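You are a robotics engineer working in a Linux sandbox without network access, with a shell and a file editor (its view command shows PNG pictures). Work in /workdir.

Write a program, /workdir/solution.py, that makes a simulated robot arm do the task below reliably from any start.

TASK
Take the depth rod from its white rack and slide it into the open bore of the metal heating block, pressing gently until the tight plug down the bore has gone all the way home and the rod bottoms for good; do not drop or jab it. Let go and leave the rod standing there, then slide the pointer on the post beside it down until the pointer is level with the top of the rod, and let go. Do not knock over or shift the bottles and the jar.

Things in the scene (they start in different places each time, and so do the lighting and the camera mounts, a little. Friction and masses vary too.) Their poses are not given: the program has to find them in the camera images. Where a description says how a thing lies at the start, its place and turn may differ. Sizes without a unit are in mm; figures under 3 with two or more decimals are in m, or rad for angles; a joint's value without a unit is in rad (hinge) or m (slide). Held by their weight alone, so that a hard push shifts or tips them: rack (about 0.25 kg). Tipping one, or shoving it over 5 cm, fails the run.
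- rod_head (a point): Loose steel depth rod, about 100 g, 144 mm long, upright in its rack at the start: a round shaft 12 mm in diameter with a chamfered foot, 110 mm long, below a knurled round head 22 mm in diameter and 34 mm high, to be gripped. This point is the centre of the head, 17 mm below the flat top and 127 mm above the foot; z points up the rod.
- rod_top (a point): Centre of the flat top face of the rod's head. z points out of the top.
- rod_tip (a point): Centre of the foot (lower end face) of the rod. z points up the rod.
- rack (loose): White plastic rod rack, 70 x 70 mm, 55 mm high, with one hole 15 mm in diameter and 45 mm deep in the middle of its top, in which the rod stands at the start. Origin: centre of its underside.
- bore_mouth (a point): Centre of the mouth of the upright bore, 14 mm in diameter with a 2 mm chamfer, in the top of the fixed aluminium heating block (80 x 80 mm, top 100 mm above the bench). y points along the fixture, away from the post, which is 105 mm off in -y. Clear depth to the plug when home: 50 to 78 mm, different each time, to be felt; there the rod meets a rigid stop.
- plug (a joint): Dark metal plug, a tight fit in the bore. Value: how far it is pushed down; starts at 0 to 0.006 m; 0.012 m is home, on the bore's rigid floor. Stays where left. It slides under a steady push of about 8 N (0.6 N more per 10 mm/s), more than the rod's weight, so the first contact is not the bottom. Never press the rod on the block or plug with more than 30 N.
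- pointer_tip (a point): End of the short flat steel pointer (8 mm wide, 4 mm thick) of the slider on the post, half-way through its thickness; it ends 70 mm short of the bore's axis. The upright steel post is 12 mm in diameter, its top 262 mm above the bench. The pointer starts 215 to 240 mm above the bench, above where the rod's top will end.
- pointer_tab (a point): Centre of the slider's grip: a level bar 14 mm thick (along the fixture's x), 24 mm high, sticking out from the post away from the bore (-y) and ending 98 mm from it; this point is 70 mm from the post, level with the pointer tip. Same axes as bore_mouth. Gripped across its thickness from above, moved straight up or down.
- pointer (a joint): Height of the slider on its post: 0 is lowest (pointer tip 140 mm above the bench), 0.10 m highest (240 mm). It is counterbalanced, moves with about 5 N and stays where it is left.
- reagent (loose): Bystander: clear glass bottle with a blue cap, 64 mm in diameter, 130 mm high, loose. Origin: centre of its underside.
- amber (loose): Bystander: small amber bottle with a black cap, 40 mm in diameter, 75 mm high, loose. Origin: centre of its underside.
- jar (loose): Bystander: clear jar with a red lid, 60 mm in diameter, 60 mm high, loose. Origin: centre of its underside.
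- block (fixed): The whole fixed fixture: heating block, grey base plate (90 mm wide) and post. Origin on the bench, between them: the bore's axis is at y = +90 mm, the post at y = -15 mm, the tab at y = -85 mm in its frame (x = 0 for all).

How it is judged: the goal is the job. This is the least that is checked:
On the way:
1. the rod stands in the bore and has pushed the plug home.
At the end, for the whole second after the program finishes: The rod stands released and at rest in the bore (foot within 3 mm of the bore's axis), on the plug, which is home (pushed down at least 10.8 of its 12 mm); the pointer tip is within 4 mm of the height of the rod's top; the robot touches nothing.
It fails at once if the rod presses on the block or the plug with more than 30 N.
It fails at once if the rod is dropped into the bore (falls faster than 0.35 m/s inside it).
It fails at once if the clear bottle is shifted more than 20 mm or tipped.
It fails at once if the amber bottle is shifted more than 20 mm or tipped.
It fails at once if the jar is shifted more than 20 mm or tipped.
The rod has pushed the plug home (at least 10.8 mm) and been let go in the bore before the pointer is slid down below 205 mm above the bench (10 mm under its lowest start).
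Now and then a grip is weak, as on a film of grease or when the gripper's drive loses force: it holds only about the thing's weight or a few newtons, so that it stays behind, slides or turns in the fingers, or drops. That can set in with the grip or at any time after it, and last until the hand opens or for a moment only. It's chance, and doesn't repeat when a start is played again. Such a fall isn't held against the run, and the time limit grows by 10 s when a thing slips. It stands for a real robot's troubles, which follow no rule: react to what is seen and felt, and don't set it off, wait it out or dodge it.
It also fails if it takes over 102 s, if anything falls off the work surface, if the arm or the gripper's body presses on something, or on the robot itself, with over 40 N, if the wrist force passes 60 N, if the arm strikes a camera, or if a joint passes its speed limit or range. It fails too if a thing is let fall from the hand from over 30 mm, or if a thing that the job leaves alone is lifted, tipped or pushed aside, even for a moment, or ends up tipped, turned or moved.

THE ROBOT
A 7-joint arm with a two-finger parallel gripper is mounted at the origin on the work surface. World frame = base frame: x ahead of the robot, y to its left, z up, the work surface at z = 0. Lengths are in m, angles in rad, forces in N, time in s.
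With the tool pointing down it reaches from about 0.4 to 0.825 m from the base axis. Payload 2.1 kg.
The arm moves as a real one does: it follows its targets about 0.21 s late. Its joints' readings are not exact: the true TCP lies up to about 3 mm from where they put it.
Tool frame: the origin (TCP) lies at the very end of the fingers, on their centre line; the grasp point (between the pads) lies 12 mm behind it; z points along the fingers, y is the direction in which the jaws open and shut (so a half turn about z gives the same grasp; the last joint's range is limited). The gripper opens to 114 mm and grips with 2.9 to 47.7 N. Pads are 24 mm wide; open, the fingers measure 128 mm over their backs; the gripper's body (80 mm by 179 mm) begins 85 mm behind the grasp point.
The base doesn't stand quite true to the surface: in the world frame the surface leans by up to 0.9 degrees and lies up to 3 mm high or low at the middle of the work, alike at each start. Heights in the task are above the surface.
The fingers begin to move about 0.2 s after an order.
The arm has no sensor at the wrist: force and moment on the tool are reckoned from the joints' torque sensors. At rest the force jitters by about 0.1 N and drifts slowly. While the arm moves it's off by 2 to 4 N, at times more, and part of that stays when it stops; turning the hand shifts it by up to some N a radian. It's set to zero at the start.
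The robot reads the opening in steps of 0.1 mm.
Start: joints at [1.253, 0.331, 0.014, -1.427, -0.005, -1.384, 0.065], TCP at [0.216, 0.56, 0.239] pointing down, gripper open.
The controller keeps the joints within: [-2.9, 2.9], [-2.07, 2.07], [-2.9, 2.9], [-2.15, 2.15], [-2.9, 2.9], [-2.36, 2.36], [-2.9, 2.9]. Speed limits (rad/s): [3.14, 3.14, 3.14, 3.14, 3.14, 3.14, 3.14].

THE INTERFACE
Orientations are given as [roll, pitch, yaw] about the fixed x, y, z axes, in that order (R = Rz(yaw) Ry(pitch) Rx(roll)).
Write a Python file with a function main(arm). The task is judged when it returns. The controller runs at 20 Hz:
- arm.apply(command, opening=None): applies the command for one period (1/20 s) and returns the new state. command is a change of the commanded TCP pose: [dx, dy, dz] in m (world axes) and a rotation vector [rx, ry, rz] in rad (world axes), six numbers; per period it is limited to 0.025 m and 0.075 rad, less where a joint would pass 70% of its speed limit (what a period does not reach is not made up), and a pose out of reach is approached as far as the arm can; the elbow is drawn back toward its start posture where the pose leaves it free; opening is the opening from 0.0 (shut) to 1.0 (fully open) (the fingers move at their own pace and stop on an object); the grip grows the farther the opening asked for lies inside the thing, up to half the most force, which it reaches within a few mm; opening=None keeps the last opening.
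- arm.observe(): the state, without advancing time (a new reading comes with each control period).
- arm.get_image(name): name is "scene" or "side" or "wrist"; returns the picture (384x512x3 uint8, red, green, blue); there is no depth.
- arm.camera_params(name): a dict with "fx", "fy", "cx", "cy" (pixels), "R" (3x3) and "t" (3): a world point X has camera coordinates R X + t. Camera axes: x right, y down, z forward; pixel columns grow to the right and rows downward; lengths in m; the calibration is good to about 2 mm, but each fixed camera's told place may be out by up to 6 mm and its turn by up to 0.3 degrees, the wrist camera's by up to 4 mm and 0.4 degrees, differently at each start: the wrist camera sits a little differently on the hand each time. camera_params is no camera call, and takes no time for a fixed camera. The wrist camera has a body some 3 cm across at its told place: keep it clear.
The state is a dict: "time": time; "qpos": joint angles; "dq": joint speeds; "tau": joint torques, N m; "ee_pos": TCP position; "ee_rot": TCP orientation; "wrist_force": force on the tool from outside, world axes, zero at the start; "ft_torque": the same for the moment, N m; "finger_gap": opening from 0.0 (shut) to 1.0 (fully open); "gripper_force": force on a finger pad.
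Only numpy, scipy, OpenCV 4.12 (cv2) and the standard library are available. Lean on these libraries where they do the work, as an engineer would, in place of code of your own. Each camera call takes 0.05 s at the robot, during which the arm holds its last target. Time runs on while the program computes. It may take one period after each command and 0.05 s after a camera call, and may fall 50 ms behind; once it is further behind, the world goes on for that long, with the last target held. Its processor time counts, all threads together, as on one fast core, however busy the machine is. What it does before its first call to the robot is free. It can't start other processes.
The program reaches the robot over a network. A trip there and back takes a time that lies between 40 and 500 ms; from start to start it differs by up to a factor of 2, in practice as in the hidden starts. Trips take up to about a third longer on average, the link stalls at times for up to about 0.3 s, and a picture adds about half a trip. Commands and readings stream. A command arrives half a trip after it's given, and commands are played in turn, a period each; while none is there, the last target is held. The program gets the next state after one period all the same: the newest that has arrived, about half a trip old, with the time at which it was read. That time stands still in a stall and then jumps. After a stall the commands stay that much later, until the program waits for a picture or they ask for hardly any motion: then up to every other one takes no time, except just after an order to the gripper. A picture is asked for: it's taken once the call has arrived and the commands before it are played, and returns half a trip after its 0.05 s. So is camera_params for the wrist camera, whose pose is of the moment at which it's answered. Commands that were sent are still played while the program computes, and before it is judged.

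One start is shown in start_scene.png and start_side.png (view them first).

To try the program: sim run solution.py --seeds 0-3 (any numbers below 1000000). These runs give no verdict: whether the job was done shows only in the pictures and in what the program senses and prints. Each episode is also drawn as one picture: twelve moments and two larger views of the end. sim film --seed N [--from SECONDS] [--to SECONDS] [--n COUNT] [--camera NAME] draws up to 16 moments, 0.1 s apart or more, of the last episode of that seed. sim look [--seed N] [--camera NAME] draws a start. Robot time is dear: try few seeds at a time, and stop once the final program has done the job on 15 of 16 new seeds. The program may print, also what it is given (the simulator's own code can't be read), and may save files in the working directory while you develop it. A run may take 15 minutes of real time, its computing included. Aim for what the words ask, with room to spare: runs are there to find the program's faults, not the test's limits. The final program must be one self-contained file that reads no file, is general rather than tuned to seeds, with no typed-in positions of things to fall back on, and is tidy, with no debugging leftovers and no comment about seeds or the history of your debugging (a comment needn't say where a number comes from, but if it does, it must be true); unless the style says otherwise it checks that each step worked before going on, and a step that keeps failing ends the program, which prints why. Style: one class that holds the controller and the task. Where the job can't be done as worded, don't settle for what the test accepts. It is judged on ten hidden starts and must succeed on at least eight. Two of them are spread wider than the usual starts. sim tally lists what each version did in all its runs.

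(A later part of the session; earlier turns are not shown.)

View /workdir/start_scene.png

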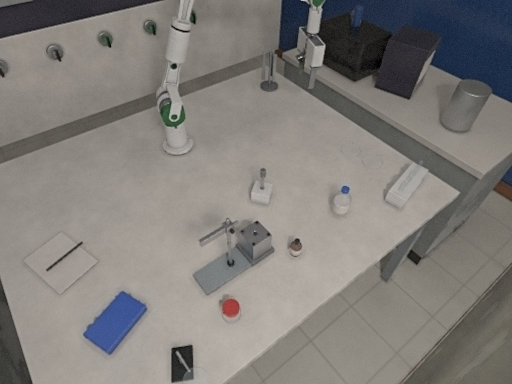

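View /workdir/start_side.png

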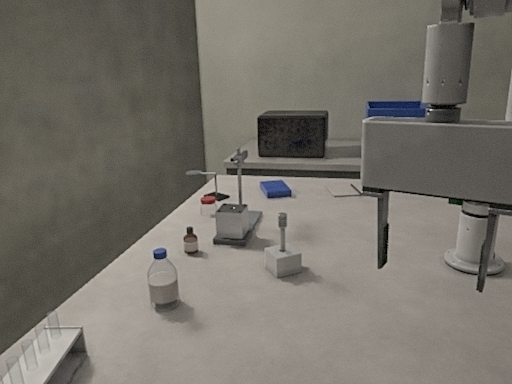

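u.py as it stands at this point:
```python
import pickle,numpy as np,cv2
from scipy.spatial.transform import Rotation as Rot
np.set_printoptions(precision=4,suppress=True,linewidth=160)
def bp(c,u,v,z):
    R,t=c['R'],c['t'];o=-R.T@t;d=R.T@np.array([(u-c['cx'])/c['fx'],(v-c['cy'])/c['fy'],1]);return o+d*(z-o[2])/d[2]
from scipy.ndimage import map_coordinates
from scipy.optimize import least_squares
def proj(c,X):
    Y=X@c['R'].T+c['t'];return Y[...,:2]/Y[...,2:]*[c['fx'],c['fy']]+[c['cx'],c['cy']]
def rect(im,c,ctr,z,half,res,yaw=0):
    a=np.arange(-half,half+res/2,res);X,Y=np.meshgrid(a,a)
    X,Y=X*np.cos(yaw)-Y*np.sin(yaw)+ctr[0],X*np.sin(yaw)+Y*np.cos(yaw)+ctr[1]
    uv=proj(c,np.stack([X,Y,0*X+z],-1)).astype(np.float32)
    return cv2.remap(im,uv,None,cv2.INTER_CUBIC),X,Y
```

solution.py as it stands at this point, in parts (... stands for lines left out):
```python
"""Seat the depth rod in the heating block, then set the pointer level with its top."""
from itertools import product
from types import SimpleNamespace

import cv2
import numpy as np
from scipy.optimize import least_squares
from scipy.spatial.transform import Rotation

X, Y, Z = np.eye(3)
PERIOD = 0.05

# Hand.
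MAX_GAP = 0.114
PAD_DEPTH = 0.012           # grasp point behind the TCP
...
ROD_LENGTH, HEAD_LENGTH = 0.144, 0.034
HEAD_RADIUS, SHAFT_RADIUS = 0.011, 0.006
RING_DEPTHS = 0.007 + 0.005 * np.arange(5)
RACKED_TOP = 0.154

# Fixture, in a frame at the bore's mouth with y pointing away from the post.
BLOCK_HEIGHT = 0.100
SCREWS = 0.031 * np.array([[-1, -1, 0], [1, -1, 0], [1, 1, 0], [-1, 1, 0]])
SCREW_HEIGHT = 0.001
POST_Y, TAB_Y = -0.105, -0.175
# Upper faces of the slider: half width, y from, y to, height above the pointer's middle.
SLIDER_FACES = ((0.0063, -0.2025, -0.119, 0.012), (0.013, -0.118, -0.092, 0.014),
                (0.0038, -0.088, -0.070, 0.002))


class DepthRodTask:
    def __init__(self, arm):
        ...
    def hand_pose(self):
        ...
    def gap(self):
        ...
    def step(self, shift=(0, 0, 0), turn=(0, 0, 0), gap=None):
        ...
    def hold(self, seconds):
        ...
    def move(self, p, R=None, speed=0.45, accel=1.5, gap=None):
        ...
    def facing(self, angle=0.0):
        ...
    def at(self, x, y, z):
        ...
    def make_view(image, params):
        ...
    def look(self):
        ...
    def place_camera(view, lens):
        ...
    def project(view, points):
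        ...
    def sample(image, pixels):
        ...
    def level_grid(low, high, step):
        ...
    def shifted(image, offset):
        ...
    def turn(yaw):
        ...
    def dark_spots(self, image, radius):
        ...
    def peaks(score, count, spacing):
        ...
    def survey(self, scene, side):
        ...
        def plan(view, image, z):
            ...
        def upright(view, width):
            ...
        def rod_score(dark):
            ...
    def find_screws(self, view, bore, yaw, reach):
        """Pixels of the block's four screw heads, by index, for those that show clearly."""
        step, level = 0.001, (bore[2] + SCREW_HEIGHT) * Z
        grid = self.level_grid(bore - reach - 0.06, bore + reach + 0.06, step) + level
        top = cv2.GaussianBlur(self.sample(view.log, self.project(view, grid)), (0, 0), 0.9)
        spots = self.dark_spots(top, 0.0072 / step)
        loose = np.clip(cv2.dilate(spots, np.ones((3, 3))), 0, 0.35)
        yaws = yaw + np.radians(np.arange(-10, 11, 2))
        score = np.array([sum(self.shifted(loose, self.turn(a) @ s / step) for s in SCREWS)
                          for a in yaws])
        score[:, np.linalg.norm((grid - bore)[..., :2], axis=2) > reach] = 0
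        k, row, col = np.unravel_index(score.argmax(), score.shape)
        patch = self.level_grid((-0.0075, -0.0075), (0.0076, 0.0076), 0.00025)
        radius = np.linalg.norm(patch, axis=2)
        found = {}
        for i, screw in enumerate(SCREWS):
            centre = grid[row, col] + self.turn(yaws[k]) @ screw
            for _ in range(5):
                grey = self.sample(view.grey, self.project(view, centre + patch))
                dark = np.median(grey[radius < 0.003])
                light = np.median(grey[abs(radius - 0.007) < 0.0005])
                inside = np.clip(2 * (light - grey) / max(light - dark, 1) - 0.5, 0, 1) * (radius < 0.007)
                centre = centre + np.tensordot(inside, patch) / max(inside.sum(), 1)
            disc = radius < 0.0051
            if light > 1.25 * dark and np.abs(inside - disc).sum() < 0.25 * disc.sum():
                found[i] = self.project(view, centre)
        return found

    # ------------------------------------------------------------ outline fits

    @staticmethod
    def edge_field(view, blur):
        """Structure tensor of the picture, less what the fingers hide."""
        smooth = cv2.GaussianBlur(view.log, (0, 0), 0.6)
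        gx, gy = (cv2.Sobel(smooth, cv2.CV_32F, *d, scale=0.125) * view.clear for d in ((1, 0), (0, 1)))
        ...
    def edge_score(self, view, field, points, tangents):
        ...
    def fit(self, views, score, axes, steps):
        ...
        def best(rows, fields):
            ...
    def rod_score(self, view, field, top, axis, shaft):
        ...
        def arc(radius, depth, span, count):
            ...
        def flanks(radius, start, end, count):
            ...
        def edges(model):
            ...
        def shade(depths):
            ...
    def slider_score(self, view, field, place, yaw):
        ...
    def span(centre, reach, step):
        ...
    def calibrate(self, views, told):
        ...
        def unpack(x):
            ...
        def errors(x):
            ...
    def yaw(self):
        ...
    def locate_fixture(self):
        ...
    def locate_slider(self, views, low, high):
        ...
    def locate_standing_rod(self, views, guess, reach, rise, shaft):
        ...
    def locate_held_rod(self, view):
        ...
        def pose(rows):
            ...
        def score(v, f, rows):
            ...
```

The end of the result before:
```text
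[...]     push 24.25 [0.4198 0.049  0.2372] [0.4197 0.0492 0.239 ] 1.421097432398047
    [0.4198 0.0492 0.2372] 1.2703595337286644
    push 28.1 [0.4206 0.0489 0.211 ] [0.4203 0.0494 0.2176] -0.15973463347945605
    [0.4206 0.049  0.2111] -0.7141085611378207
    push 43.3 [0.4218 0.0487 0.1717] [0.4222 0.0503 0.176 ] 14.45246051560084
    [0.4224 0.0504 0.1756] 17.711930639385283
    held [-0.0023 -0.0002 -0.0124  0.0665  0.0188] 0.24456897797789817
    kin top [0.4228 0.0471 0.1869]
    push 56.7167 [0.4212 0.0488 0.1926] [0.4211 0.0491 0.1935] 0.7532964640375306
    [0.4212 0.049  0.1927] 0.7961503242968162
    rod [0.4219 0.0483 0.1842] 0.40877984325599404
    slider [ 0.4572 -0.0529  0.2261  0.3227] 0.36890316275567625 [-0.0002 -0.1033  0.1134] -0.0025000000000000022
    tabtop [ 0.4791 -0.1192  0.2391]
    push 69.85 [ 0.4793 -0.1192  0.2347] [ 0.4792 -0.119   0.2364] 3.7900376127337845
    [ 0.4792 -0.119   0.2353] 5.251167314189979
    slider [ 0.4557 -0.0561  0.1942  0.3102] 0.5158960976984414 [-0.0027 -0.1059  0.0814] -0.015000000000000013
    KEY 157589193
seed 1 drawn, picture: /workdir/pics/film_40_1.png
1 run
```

```bash
cd /workdir; cat > sh.py <<'E'
from u import *
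import sys
l,sh=pickle.load(open(f'd/r_{sys.argv[1]}.pkl','rb'))
im=[x['im'][...,::-1] for x in sh if x['n']=='wrist'];im+=[0*im[0]]*(-len(im)%4)
cv2.imwrite('m.png',cv2.convertScaleAbs(np.vstack([np.hstack(im[i:i+4]) for i in range(0,len(im),4)]),alpha=1.4))
E
python3 sh.py 1; python3 -c "
from u import *
l,sh=pickle.load(open('d/r_1.pkl','rb'))
for p,o,s in l[::3]:
  if 12<s['time']<15 or 36<s['time']<47 or 68<s['time']<76.5: print(round(s['time'],2),round(p[2]*1e3,1),(s['ee_pos']*1e3).round(1),s['wrist_force'].round(1),round(s['finger_gap']*114,1),round(s['gripper_force'],1))"
```

View /workdir/m.png

```text
12.07 160.7 [556.2 273.8 188.5] [3.1 2.2 1.2] 45.7 0.0
12.22 147.3 [554.9 276.8 181.1] [2.9 3.5 0.9] 45.1 0.0
12.34 141.2 [555.1 276.9 173.8] [2.6 3.3 1.7] 45.1 0.0
12.51 141.2 [555.4 276.8 160. ] [2.1 4.1 2.7] 45.1 0.0
12.66 141.2 [555.5 276.8 148.6] [1.6 4.9 2.2] 45.1 0.0
12.82 141.2 [555.7 276.9 143.3] [1.5 4.4 1.6] 45.1 0.0
12.97 141.2 [555.8 277.  142.1] [1.9 4.4 1.5] 45.1 0.0
13.12 141.2 [555.9 277.  141.8] [2.  4.1 1.6] 44.8 0.0
13.27 141.2 [555.6 276.9 141.5] [1.9 4.2 1.7] 29.2 0.0
13.42 141.2 [555.1 276.5 141.5] [2.2 4.  2.2] 21.2 23.8
13.56 141.2 [555.1 276.5 141.4] [2.3 4.2 2.8] 21.2 23.8
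13.72 141.2 [555.1 276.5 141.4] [2.1 4.1 3.4] 21.2 23.8
13.87 141.2 [555.2 276.5 141.4] [2.3 4.3 4.1] 21.2 23.9
14.02 141.2 [555.2 276.6 141.4] [2.1 4.3 4.9] 21.2 23.9
14.17 141.2 [555.3 276.6 141.4] [2.  4.2 5.2] 21.2 23.9
14.32 143.4 [555.4 276.8 141.4] [1.6 4.1 5. ] 21.2 23.9
14.47 152.5 [555.5 276.8 141.4] [1.4 4.1 4.8] 21.2 23.9
14.62 163.4 [555.5 276.9 141.4] [1.4 4.1 3.1] 21.2 23.9
14.77 170.6 [554.9 276.9 142.9] [ 1.9  4.1 -0.7] 21.2 23.8
14.92 171.2 [554.9 276.9 151.2] [ 1.3  5.2 -1.3] 21.2 23.8
36.14 193.1 [421.1  48.9 194.5] [0.  3.1 1.5] 21.2 23.9
36.28 192.7 [421.1  48.9 194.1] [-0.2  3.3  1.5] 21.2 23.9
36.43 192.2 [421.1  48.9 193.7] [-0.1  3.1  1.5] 21.2 23.9
36.59 191.8 [421.1  48.9 193.2] [0.1 3.1 1.1] 21.2 23.9
36.75 191.3 [421.1  48.9 192.7] [0.1 3.  1.3] 21.2 23.9
36.9 190.9 [421.1  48.9 192.3] [-0.   2.6  1.3] 21.2 23.9
37.05 190.4 [421.2  48.9 191.8] [0.3 2.5 1.6] 21.2 23.9
37.18 190.0 [421.2  48.9 191.4] [0.2 2.7 1.3] 21.2 23.9
37.35 189.5 [421.2  49.  190.9] [0.5 2.7 1.2] 21.2 23.9
37.5 189.1 [421.2  49.1 190.5] [0.6 2.8 1.1] 21.2 23.9
37.64 188.6 [421.2  49.1 190. ] [0.7 2.8 0.9] 21.2 23.9
37.79 188.2 [421.2  49.1 189.6] [0.6 2.8 0.9] 21.2 23.9
37.94 187.7 [421.2  49.  189.1] [0.5 3.3 0.9] 21.2 23.9
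38.1 187.3 [421.2  49.  188.7] [0.7 3.1 0.8] 21.2 23.9
38.25 186.8 [421.2  49.  188.2] [1.  3.2 0.8] 21.2 23.9
38.4 186.4 [421.3  49.1 187.8] [1.2 2.6 0.6] 21.2 23.9
38.54 185.9 [421.3  49.1 187.3] [1.2 2.9 0.7] 21.2 23.9
38.7 185.5 [421.3  49.  186.9] [1.1 3.1 1. ] 21.2 23.9
38.85 185.0 [421.3  49.  186.4] [1.3 3.1 1. ] 21.2 23.9
39.0 184.6 [421.3  48.9 186. ] [1.4 3.1 1.1] 21.2 23.9
39.15 184.1 [421.3  49.  185.5] [1.3 3.5 1.4] 21.2 24.0
39.3 183.7 [421.4  49.  185.3] [0.9 3.4 2.9] 21.2 24.0
39.44 183.2 [421.6  49.1 185.3] [0.2 3.4 4.8] 21.2 24.0
39.59 182.8 [421.8  49.1 185.2] [-0.3  3.7  7.6] 21.2 24.1
39.74 182.3 [421.9  49.1 185.2] [-0.8  3.6  8.9] 21.2 24.1
39.85 181.9 [422.   49.2 185.1] [-1.2  3.6  9.7] 21.2 24.2
40.05 181.4 [422.1  49.5 184.8] [-1.2  3.4 10.2] 21.2 24.2
40.2 181.0 [422.1  49.6 184.5] [-1.3  3.5 10.4] 21.2 24.2
40.35 180.5 [422.1  49.6 184.1] [-1.7  3.5 10.3] 21.2 24.2
40.5 180.1 [422.1  49.7 183.7] [-1.6  3.7 10.5] 21.2 24.2
40.64 179.6 [422.1  49.7 183.3] [-1.2  3.8 10.7] 21.2 24.2
40.78 179.2 [422.1  49.8 182.9] [-1.4  3.9 10.4] 21.2 24.2
40.95 178.7 [422.1  49.8 182.4] [-1.1  3.7 10.6] 21.2 24.2
41.09 178.3 [422.1  49.8 181.9] [-0.9  4.  10.5] 21.2 24.2
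41.23 177.8 [422.1  49.9 181.5] [-0.9  3.9 10.7] 21.2 24.2
41.4 177.4 [422.1  49.9 181. ] [-1.3  3.9 10.8] 21.2 24.2
41.53 176.9 [422.1  50.  180.6] [-1.4  4.3 10.9] 21.2 24.2
41.69 176.5 [422.1  50.  180.1] [-1.8  4.  11. ] 21.2 24.2
41.85 176.1 [422.1  50.1 179.6] [-1.6  3.8 11.1] 21.2 24.2
41.99 175.6 [422.   50.1 179.2] [-1.5  4.1 11.2] 21.2 24.2
42.13 175.2 [422.   50.1 178.8] [-1.5  3.9 11.3] 21.2 24.2
42.3 174.7 [422.   50.2 178.3] [-1.7  3.9 11.2] 21.2 24.2
42.45 174.3 [422.   50.2 177.8] [-1.7  4.  11.4] 21.2 24.2
42.59 173.8 [422.   50.2 177.4] [-1.9  4.2 11.1] 21.2 24.2
42.75 173.4 [422.   50.3 176.9] [-2.1  4.  10.7] 21.2 24.2
42.89 172.9 [422.   50.3 176.5] [-2.5  3.8 10.5] 21.2 24.2
43.05 172.5 [422.   50.3 176.2] [-2.8  3.8 12. ] 21.2 24.3
43.19 172.0 [422.1  50.3 176.1] [-3.1  4.1 13.1] 21.2 24.3
43.34 171.7 [422.2  50.3 176. ] [-3.6  4.2 14.3] 21.2 24.3
43.5 171.7 [422.3  50.4 175.8] [-3.5  4.1 15.4] 21.2 24.4
43.65 171.7 [422.3  50.4 175.7] [-4.   4.2 16.5] 21.2 24.4
43.8 171.7 [422.4  50.4 175.6] [-4.3  4.  17.3] 21.2 24.4
43.95 171.7 [422.4  50.4 175.6] [-4.1  3.8 17.3] 21.2 24.5
44.1 171.7 [422.4  50.4 175.6] [-4.3  3.8 17.4] 21.2 24.5
44.25 171.7 [422.4  50.4 175.6] [-4.2  3.9 17.4] 21.2 24.5
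44.39 171.7 [422.4  50.4 175.6] [-4.2  3.8 17.4] 21.2 24.5
44.55 171.7 [422.4  50.4 175.6] [-4.2  3.9 17.2] 21.2 24.5
44.7 171.7 [422.4  50.4 175.6] [-4.2  3.9 17.2] 21.2 24.5
44.85 171.7 [422.4  50.4 175.6] [-4.3  3.8 17.2] 21.2 24.5
45.48 172.2 [422.4  50.4 175.6] [-4.2  3.9 17.1] 21.2 24.5
45.62 172.7 [422.4  50.4 175.6] [-4.2  3.8 17. ] 21.2 24.5
45.77 172.7 [422.4  50.4 175.6] [-4.2  3.8 17. ] 21.2 24.5
45.91 172.7 [422.4  50.4 175.6] [-4.1  3.8 16.9] 21.2 24.5
46.08 172.7 [426.   50.9 174. ] [ 1.2  4.1 -0.2] 25.8 0.0
46.2 172.7 [421.9  49.7 172.7] [0.2 2.7 0.1] 41.4 0.0
46.38 172.7 [421.9  48.5 172.5] [1.8 3.2 0.7] 59.0 0.0
46.52 172.7 [421.8  48.4 172.5] [2.  3.4 0.7] 59.9 0.0
46.67 174.2 [421.7  48.4 172.5] [1.8 3.1 0.7] 60.0 0.0
46.8 190.2 [421.6  48.4 172.5] [2.1 3.2 0.7] 60.0 0.0
46.97 206.2 [421.5  48.3 172.5] [2.2 3.  0.7] 60.0 0.0
68.1 238.2 [ 479.1 -119.   239.1] [2.2 3.9 1.2] 0.4 0.0
68.25 237.9 [ 479.1 -119.   238.8] [2.4 4.  1.3] 0.4 0.0
68.4 237.6 [ 479.1 -119.   238.6] [2.4 4.  1.2] 0.4 0.0
68.53 237.3 [ 479.1 -119.   238.3] [2.4 3.9 1.1] 0.4 0.0
68.69 237.0 [ 479.2 -119.   238. ] [2.4 3.8 1.1] 0.4 0.0
68.85 236.7 [ 479.2 -119.   237.7] [2.1 3.6 1.1] 0.4 0.0
69.0 236.4 [ 479.2 -119.   237.5] [2.  3.7 1.3] 0.4 0.0
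69.15 236.1 [ 479.2 -119.   237.2] [2.  3.3 1.7] 0.4 0.0
69.29 235.8 [ 479.2 -119.   237. ] [2.  3.2 1.8] 0.4 0.0
69.44 235.5 [ 479.2 -119.   236.7] [1.8 3.2 1.9] 0.4 0.0
69.59 235.2 [ 479.2 -119.   236.5] [1.6 3.3 2.6] 0.4 0.4
69.74 234.9 [ 479.2 -119.   236.5] [1.2 3.4 3.9] 0.4 1.1
69.9 234.7 [ 479.2 -119.   236.4] [0.5 3.6 5.8] 0.4 2.0
70.05 234.7 [ 479.2 -119.   236.2] [0.2 3.8 6.6] 0.4 2.5
70.2 234.7 [ 479.2 -119.   235.9] [0.4 3.6 6.7] 0.4 2.5
70.35 234.7 [ 479.2 -119.   235.7] [0.3 3.5 6.6] 0.4 2.5
70.5 234.7 [ 479.2 -119.   235.6] [0.3 3.6 6.7] 0.4 2.5
70.65 234.7 [ 479.2 -119.   235.5] [0.4 3.6 6.6] 0.4 2.5
70.79 234.7 [ 479.2 -119.   235.4] [0.5 3.7 6.5] 0.4 2.5
70.95 234.7 [ 479.2 -119.   235.4] [0.6 3.7 6.5] 0.4 2.5
71.1 236.3 [ 479.2 -119.   235.3] [0.5 3.6 6.5] 0.4 2.5
71.25 244.7 [ 479.2 -119.   235.2] [0.5 3.7 6.3] 0.4 2.5
71.39 244.7 [ 479.2 -119.   235.2] [0.6 3.6 6.3] 0.4 2.5
71.55 244.7 [ 479.9 -119.   235.8] [3.5 2.9 0.3] 4.2 0.0
71.7 244.7 [ 477.3 -118.7  239.4] [4.2 3.2 0.1] 22.9 0.0
71.85 244.7 [ 478.2 -118.8  242.4] [ 3.4  3.7 -0.2] 38.6 0.0
71.98 237.5 [ 478.6 -118.9  243.7] [ 3.1  4.1 -0.1] 39.9 0.0
72.15 224.3 [ 478.8 -118.9  244.4] [3.3 3.9 0.2] 40.0 0.0
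72.28 217.1 [ 479.6 -119.1  244.5] [2.6 4.2 0.4] 40.0 0.0
72.45 217.1 [ 480.9 -119.3  238.3] [3.  4.1 2.2] 40.0 0.0
72.6 217.1 [ 480.2 -119.1  226.4] [3.3 3.8 2.2] 40.0 0.0
72.75 217.1 [ 480.  -118.9  219.9] [3.3 3.4 2. ] 40.0 0.0
72.9 217.1 [ 480.1 -118.9  218. ] [3.  3.4 2.3] 25.3 0.0
73.05 217.1 [ 476.7 -120.   217.4] [-1.1  4.5  6.7] 14.2 24.0
73.2 217.1 [ 476.8 -120.   217.2] [-2.5  4.4  6.6] 14.2 24.0
73.34 217.1 [ 476.8 -120.   217.2] [-2.4  4.2  6.1] 14.2 24.0
73.49 217.1 [ 476.8 -120.   217.2] [-2.1  4.8  6.1] 14.2 24.0
73.65 217.1 [ 476.8 -120.   217.2] [-2.1  4.8  6.1] 14.2 24.0
73.69 217.1 [ 476.8 -120.   217.2] [-2.1  4.8  6.1] 14.2 24.0
73.95 217.1 [ 476.8 -120.   217.2] [-2.1  4.7  6. ] 14.2 24.0
74.1 217.1 [ 476.7 -120.   217.2] [-2.1  4.8  6. ] 14.2 24.0
74.25 217.1 [ 476.8 -120.   217.2] [-2.2  4.7  6. ] 14.2 24.0
74.78 216.3 [ 476.7 -120.   217.2] [-2.1  4.7  6. ] 14.2 24.0
74.94 214.2 [ 476.8 -120.   217.2] [-2.1  4.6  6.1] 14.2 24.0
75.09 211.0 [ 476.8 -120.   217.1] [-2.1  4.9  6.4] 14.2 24.0
75.23 207.1 [ 476.8 -120.   216.3] [-2.3  4.8  6.2] 14.2 24.0
75.39 202.8 [ 476.8 -120.1  214. ] [-2.4  5.2  7.1] 14.2 24.0
75.54 198.5 [ 476.8 -120.1  210.8] [-2.7  4.9  7.8] 14.2 24.0
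75.69 194.5 [ 476.8 -120.1  207. ] [-3.   5.3  7.9] 14.2 24.0
75.83 191.0 [ 476.8 -120.2  203.3] [-3.1  6.4  7.5] 14.2 23.9
75.99 188.5 [ 476.8 -120.2  198.7] [-3.3  5.3  7.2] 14.2 23.9
76.14 187.2 [ 476.7 -120.3  194.7] [-4.2  5.1  6.8] 14.2 23.9
76.29 187.1 [ 476.7 -120.3  191.3] [-4.6  5.2  6. ] 14.2 23.9
76.43 187.1 [ 476.7 -120.3  189. ] [-3.6  4.7  5.6] 14.2 23.9
```

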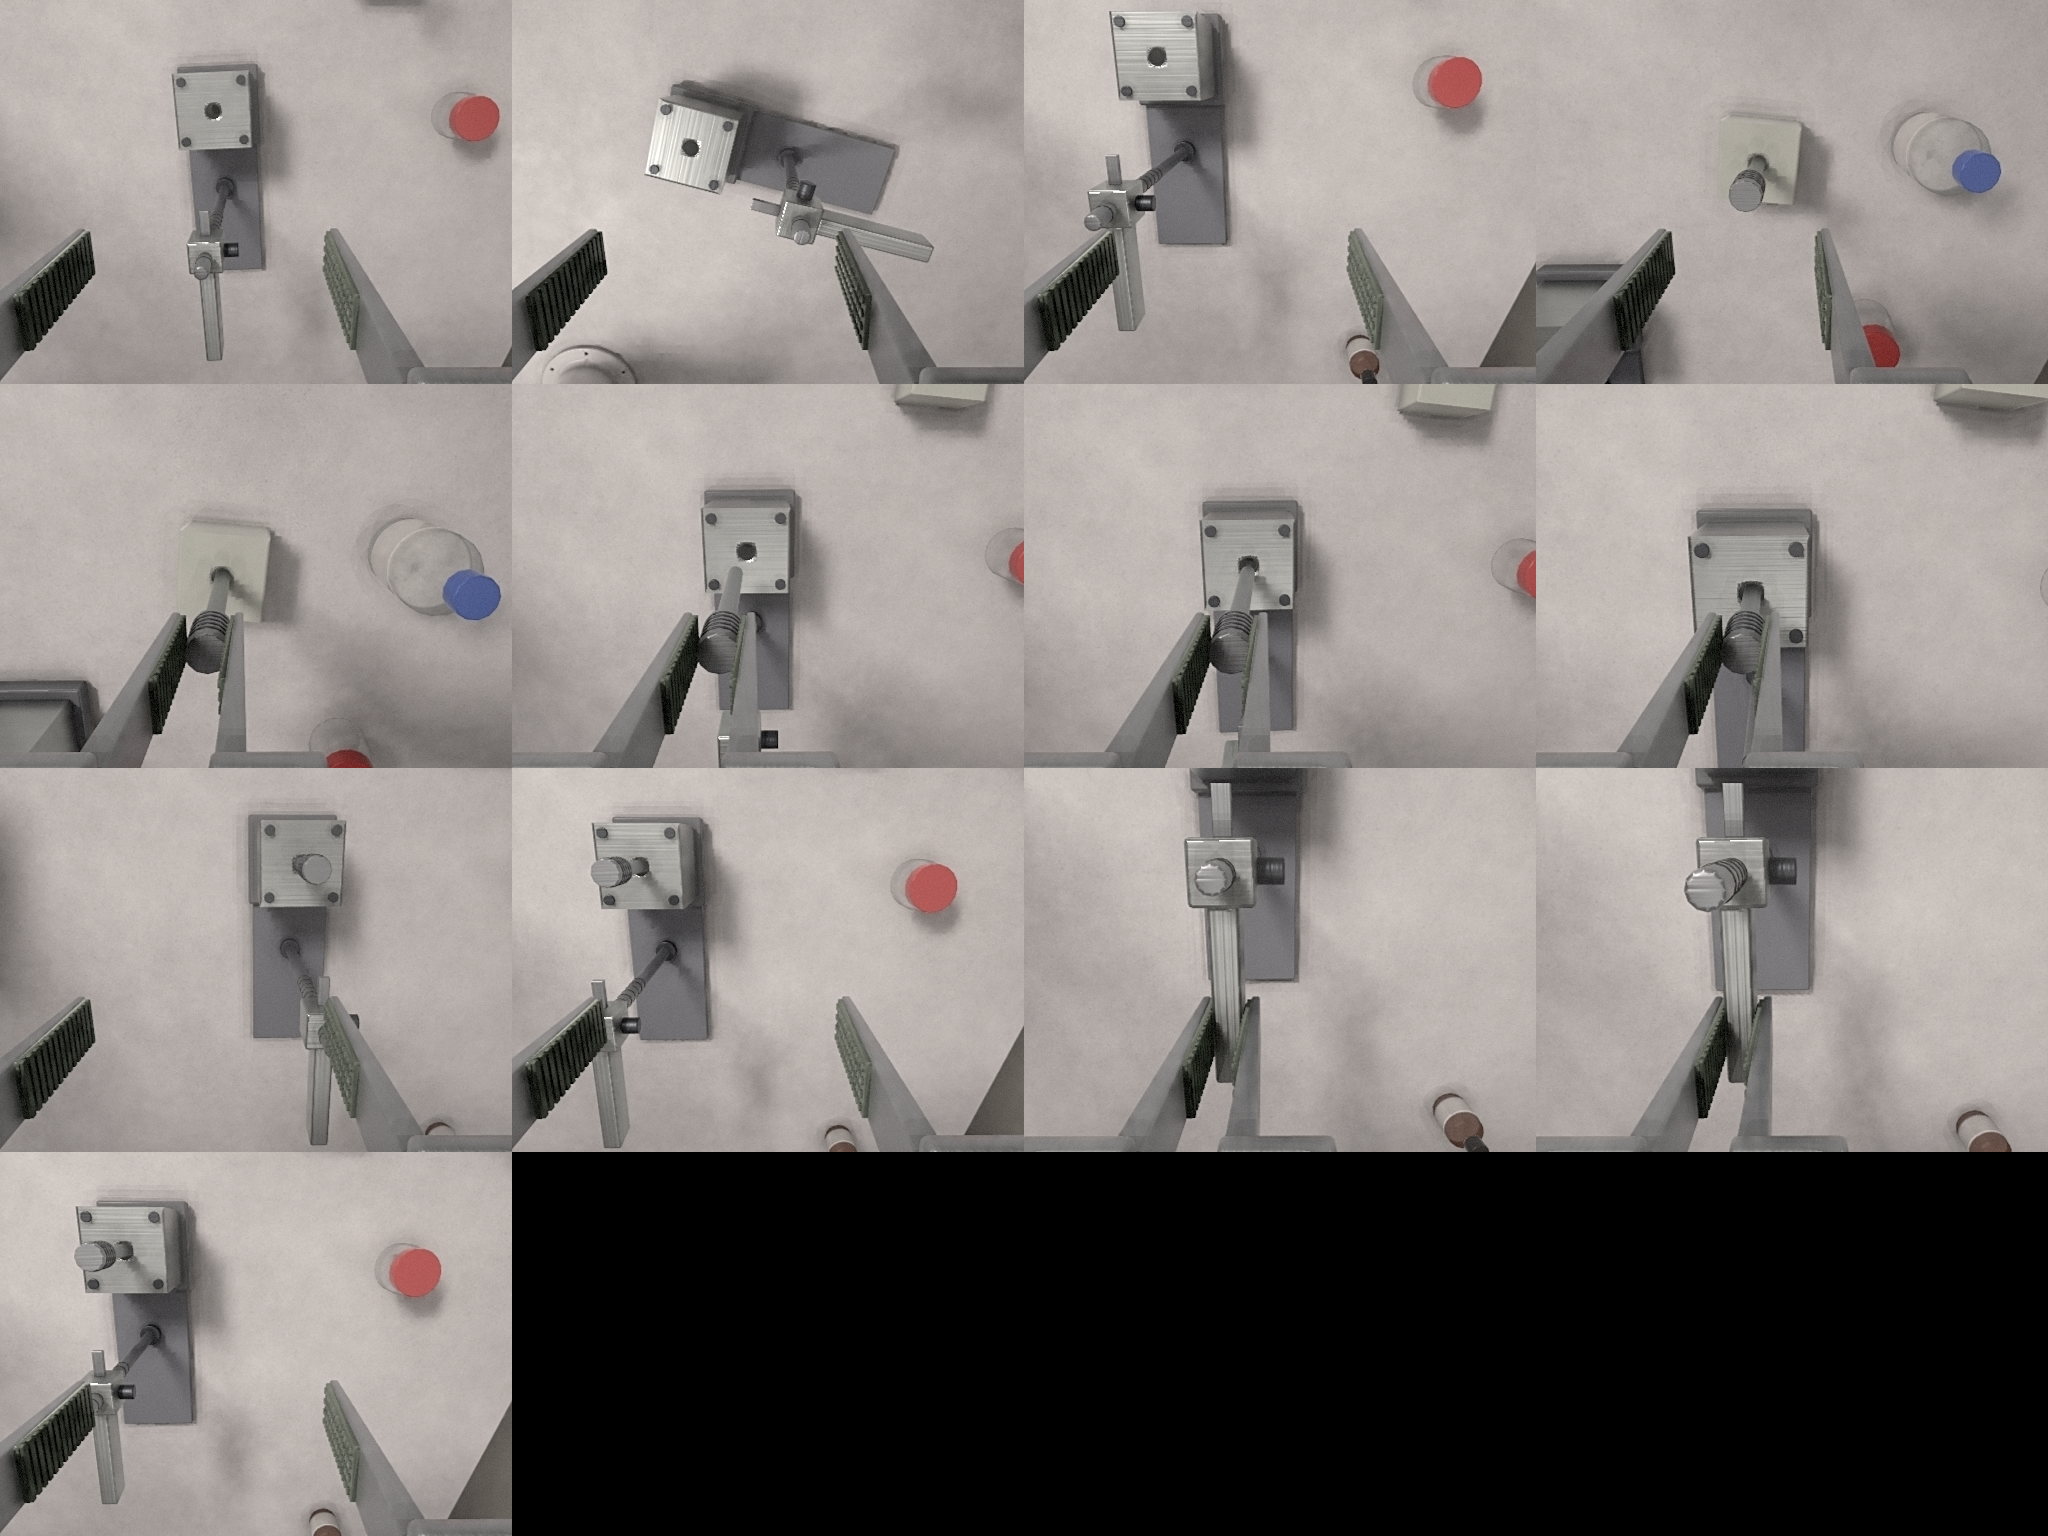

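```bash
cd /workdir; python3 -c "
from u import *
l,sh=pickle.load(open('d/r_1.pkl','rb'))
im=[x['im'][...,::-1] for x in sh if x['n']=='wrist']
c=lambda i,x,y:cv2.resize(im[i][y-55:y+55,x-55:x+55],None,fx=6,fy=6,interpolation=cv2.INTER_CUBIC)
cv2.imwrite('m.png',cv2.convertScaleAbs(np.vstack([np.hstack([c(0,214,110),c(1,182,145),c(2,132,56)]),np.hstack([c(5,220,235),c(6,212,235),c(9,110,100)])]),alpha=1.3))"
```

View /workdir/m.png

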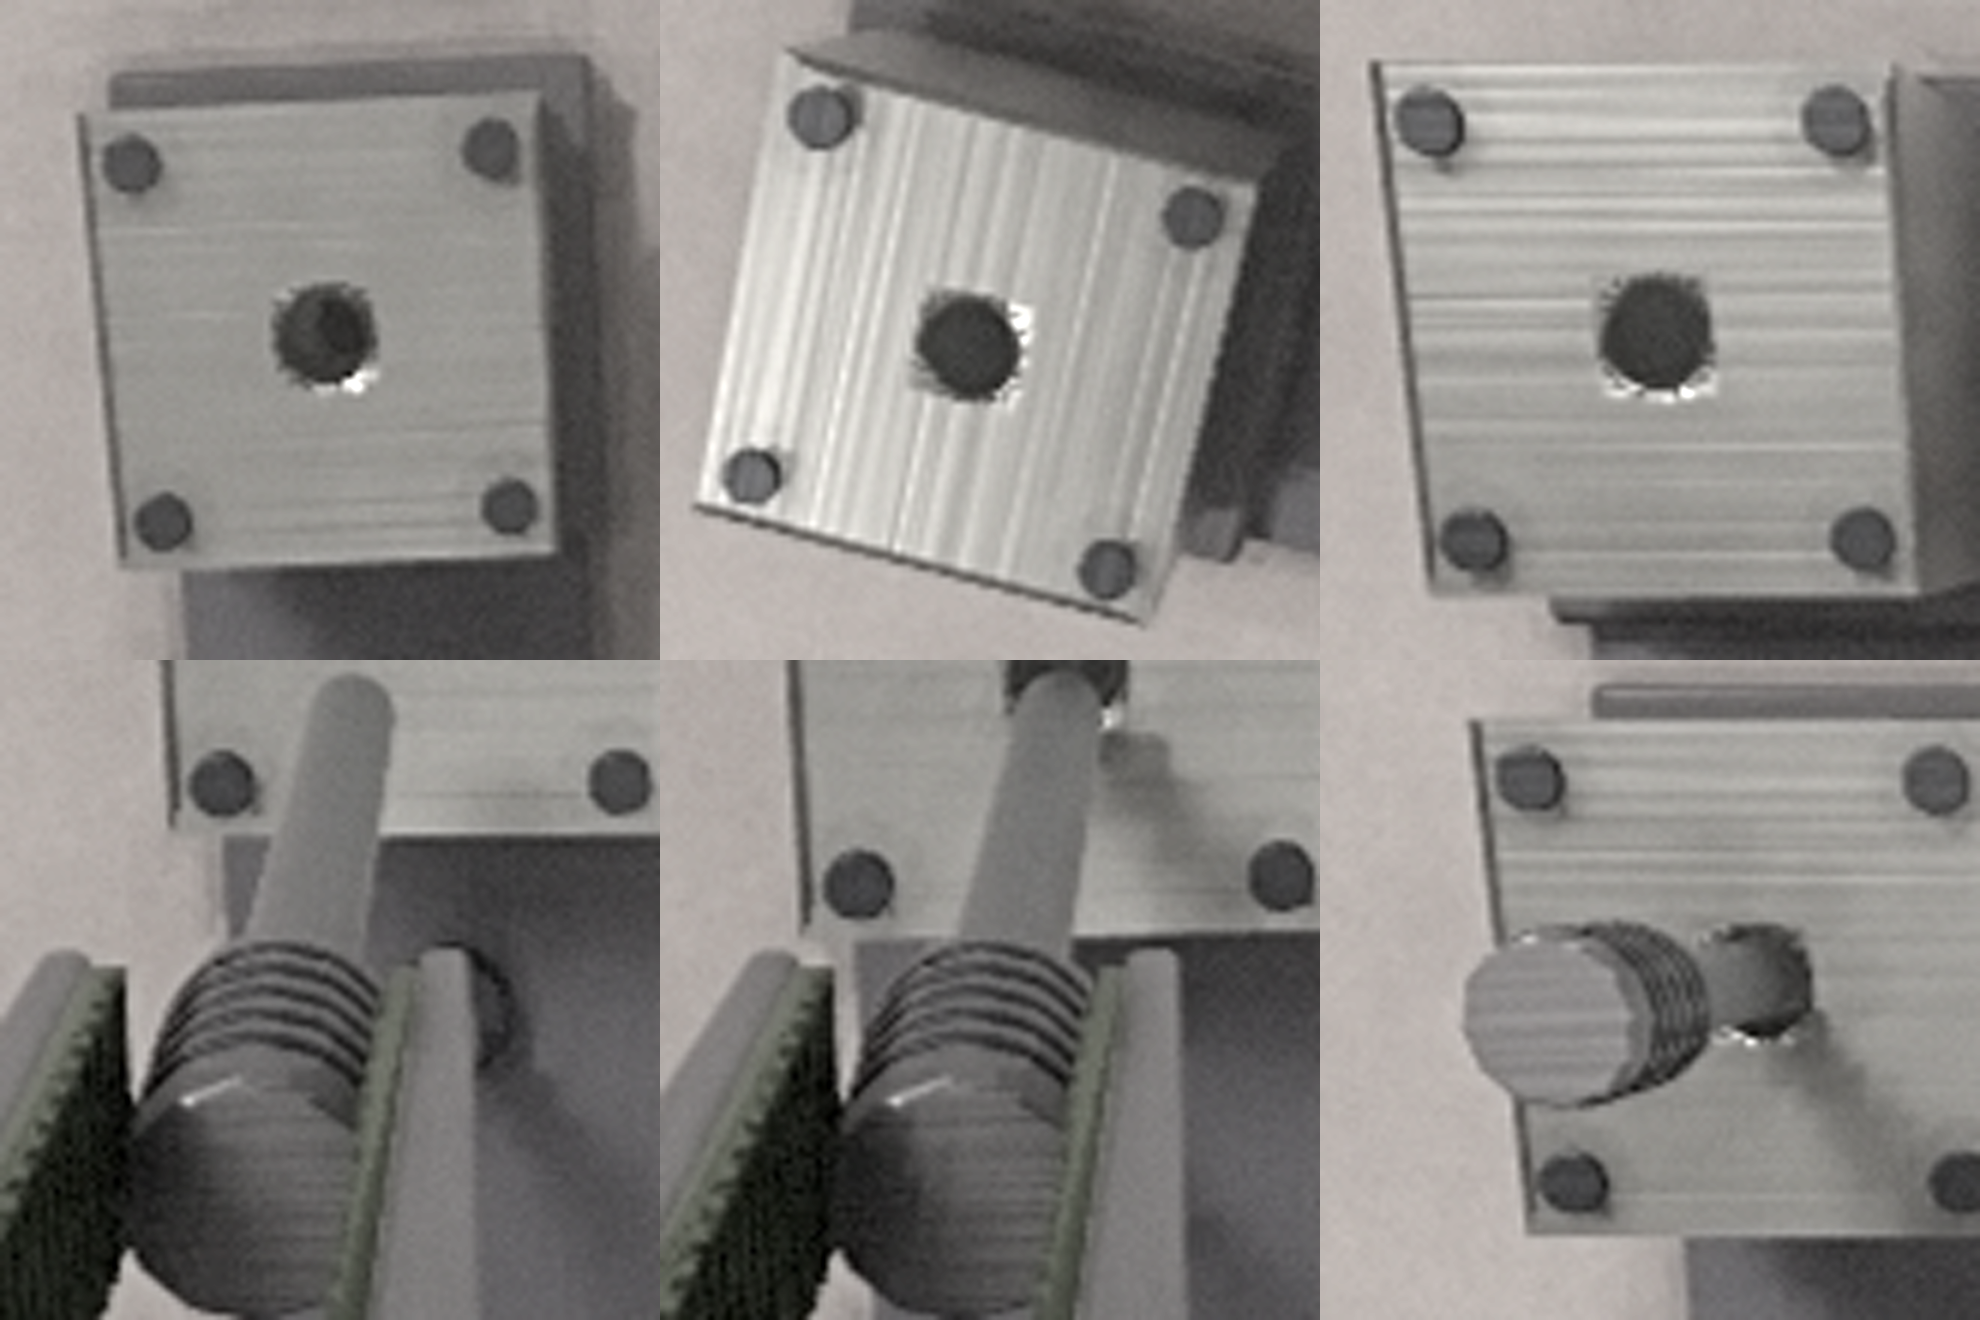

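```bash
cd /workdir; python3 - <<'E'
s=open('solution.py').read()
a=s.index("        patch = self.level_grid((-0.0075");b=s.index("    # ------------------------------------------------------------ outline fits")
s=s[:a]+'''        rays = np.array([self.turn(a)[:, 0] for a in np.arange(24) * np.pi / 12])
        radii = np.arange(0.0025, 0.0075, 0.0001)
        found = {}
        for i, screw in enumerate(SCREWS):
            centre = grid[row, col] + self.turn(yaws[k]) @ screw
            for _ in range(3):
                profiles = self.sample(view.log, self.project(view, centre + rays[:, None] * radii[:, None]))
                rise = gaussian_filter1d(profiles, 4, axis=1, order=1, mode="nearest")
                rim = radii[rise.argmax(axis=1)]
                circle = least_squares(lambda c: rays[:, :2] @ c[:2] + c[2] - rim, [0, 0, SCREW_RADIUS],
                                       loss="cauchy", f_scale=0.0002, x_scale=1e-3)
                centre = centre + np.r_[circle.x[:2], 0]
            sharp = (abs(circle.fun) < 0.0005) & (rise.max(axis=1) > 0.006)
            if sharp.mean() > 0.7 and abs(circle.x[2] - SCREW_RADIUS) < 0.0008:
                found[i] = self.project(view, centre)
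        return found

'''+s[b:]
s=s.replace("SCREW_HEIGHT = 0.001","SCREW_HEIGHT, SCREW_RADIUS = 0.001, 0.005").replace("from scipy.optimize","from scipy.ndimage import gaussian_filter1d\nfrom scipy.optimize")
open('solution.py','w').write(s)
E
cat > rp.py <<'E'
from u import *
from solution import *
import time
class Fake:
    def __init__(s,sh): s.sh=sh;s.i=0
    def observe(s): return s.sh[s.i]['st']
    def apply(s,*a): return s.observe()
    def get_image(s,n): return s.sh[s.i]['im']
def load(seed):
    l,sh=pickle.load(open(f'd/r_{seed}.pkl','rb'));W=[x for x in sh if x['n']=='wrist']
    F=Fake(W);T=DepthRodTask(F)
    def view(i):
        F.i=i;return T.look()
    return l,sh,W,T,view
E
cat > t6.py <<'E'
from rp import *
l,sh,W,T,view=load(1)
T.bore,T.axes=W[0]['bore'],W[0]['axes'];told=T.lens=W[1]['lens']
V=[]
for i in (0,1,2,5,6,7,8,9,12):
    v=view(i);t0=time.time();v.screws=T.find_screws(v,T.bore,T.yaw(),.03);V.append(v);print(i,len(v.screws),T.calibrate(V,told),T.bore,T.axes[:,2],T.yaw(),time.time()-t0,np.abs(W[i]['st']['dq']).max())
for v in V: print(np.array([p-T.project(v,T.at(*SCREWS[i]+.001*Z)) for i,p in v.screws.items()]).ravel().round(2))
print(T.lens[2]-told[2],T.lens[0][0,0]/told[0][0,0])
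for i in (4,5,6): T.locate_held_rod(view(i))
T.locate_slider(V[:3],.11,.145)
T.locate_standing_rod([view(8),view(9)],T.at(0,0,.08),.006,.03,.03)
E
python3 t6.py
```

```text
0 4 0.03593363299879933 [0.4226 0.0444 0.1009] [0.0011 0.0012 1.    ] 0.32444748193319956 0.03874039649963379 0.08331989853541942
1 4 0.08398799486744829 [0.4222 0.0471 0.1009] [0.003  0.0081 1.    ] 0.322557677479859 0.045285701751708984 0.03812549530651132
2 4 0.19888317719125792 [0.4227 0.0468 0.1057] [-0.0008  0.0073  1.    ] 0.3034253378081547 0.05359363555908203 0.01677733817927543
5 4 0.2271654506212904 [0.4223 0.0466 0.1063] [ 0.021  -0.0024  0.9998] 0.30306654997212323 0.045815229415893555 0.019699911814300388
6 4 0.2422678707055069 [0.4223 0.0466 0.1108] [0.0212 0.0008 0.9998] 0.30485297087255614 0.052187204360961914 0.01707840076619382
7 3 0.3928010630197571 [0.4221 0.0463 0.106 ] [0.0115 0.009  0.9999] 0.3082372490948872 0.05855989456176758 0.0024819180397487625
8 4 0.42888116368820267 [0.422  0.0463 0.1027] [0.0092 0.0145 0.9999] 0.30890043758845087 0.051949501037597656 0.021309687051963795
9 4 0.5048519689201949 [0.422  0.0465 0.105 ] [0.0095 0.0176 0.9998] 0.31024197989021135 0.0565488338470459 0.012764308734658775
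12 4 0.5736250223915901 [0.422  0.0463 0.1035] [0.0104 0.0164 0.9998] 0.3084979099743384 0.06249403953552246 0.024337070468918413
[ 1.39  0.33  1.56  0.16  1.47 -0.03  1.19  0.06]
[ 0.03  0.16  0.31 -0.04 -0.18 -0.1  -0.14  0.02]
[-0.15 -0.    0.18  0.25 -0.06 -0.28 -0.09 -0.12]
[-0.23  0.04  0.01  0.05 -0.05 -0.03 -0.29 -0.09]
[-0.05 -0.21  0.13 -0.01 -0.08 -0.36 -0.11 -0.22]
[-0.01  0.11  0.13  0.1   0.13  0.12]
[-0.34  0.17 -0.27 -0.02 -0.37 -0.22 -0.39  0.06]
[ 1.39 -0.49  1.44 -0.35  1.62 -0.74  1.6  -0.8 ]
[-0.64  0.65 -0.59  0.84 -0.19  0.76 -0.3   0.38]
[-0.0006  0.0037  0.0023] 0.983909596232747
held [-0.0004  0.0026 -0.0196  0.0385  0.05  ] 0.4915098638846137
held [-0.0013  0.0021 -0.0174  0.0385  0.0369] 0.45975362384541574
held [-0.0041  0.0008 -0.0114  0.0013  0.0044] 0.3668855067664241
slider [ 0.4553 -0.0509  0.229   0.3047] 0.5188470704991341 [ 0.0021 -0.1027  0.1255] -0.003750000000000031
rod [0.4207 0.0473 0.1522] 0.40136317576050673
```

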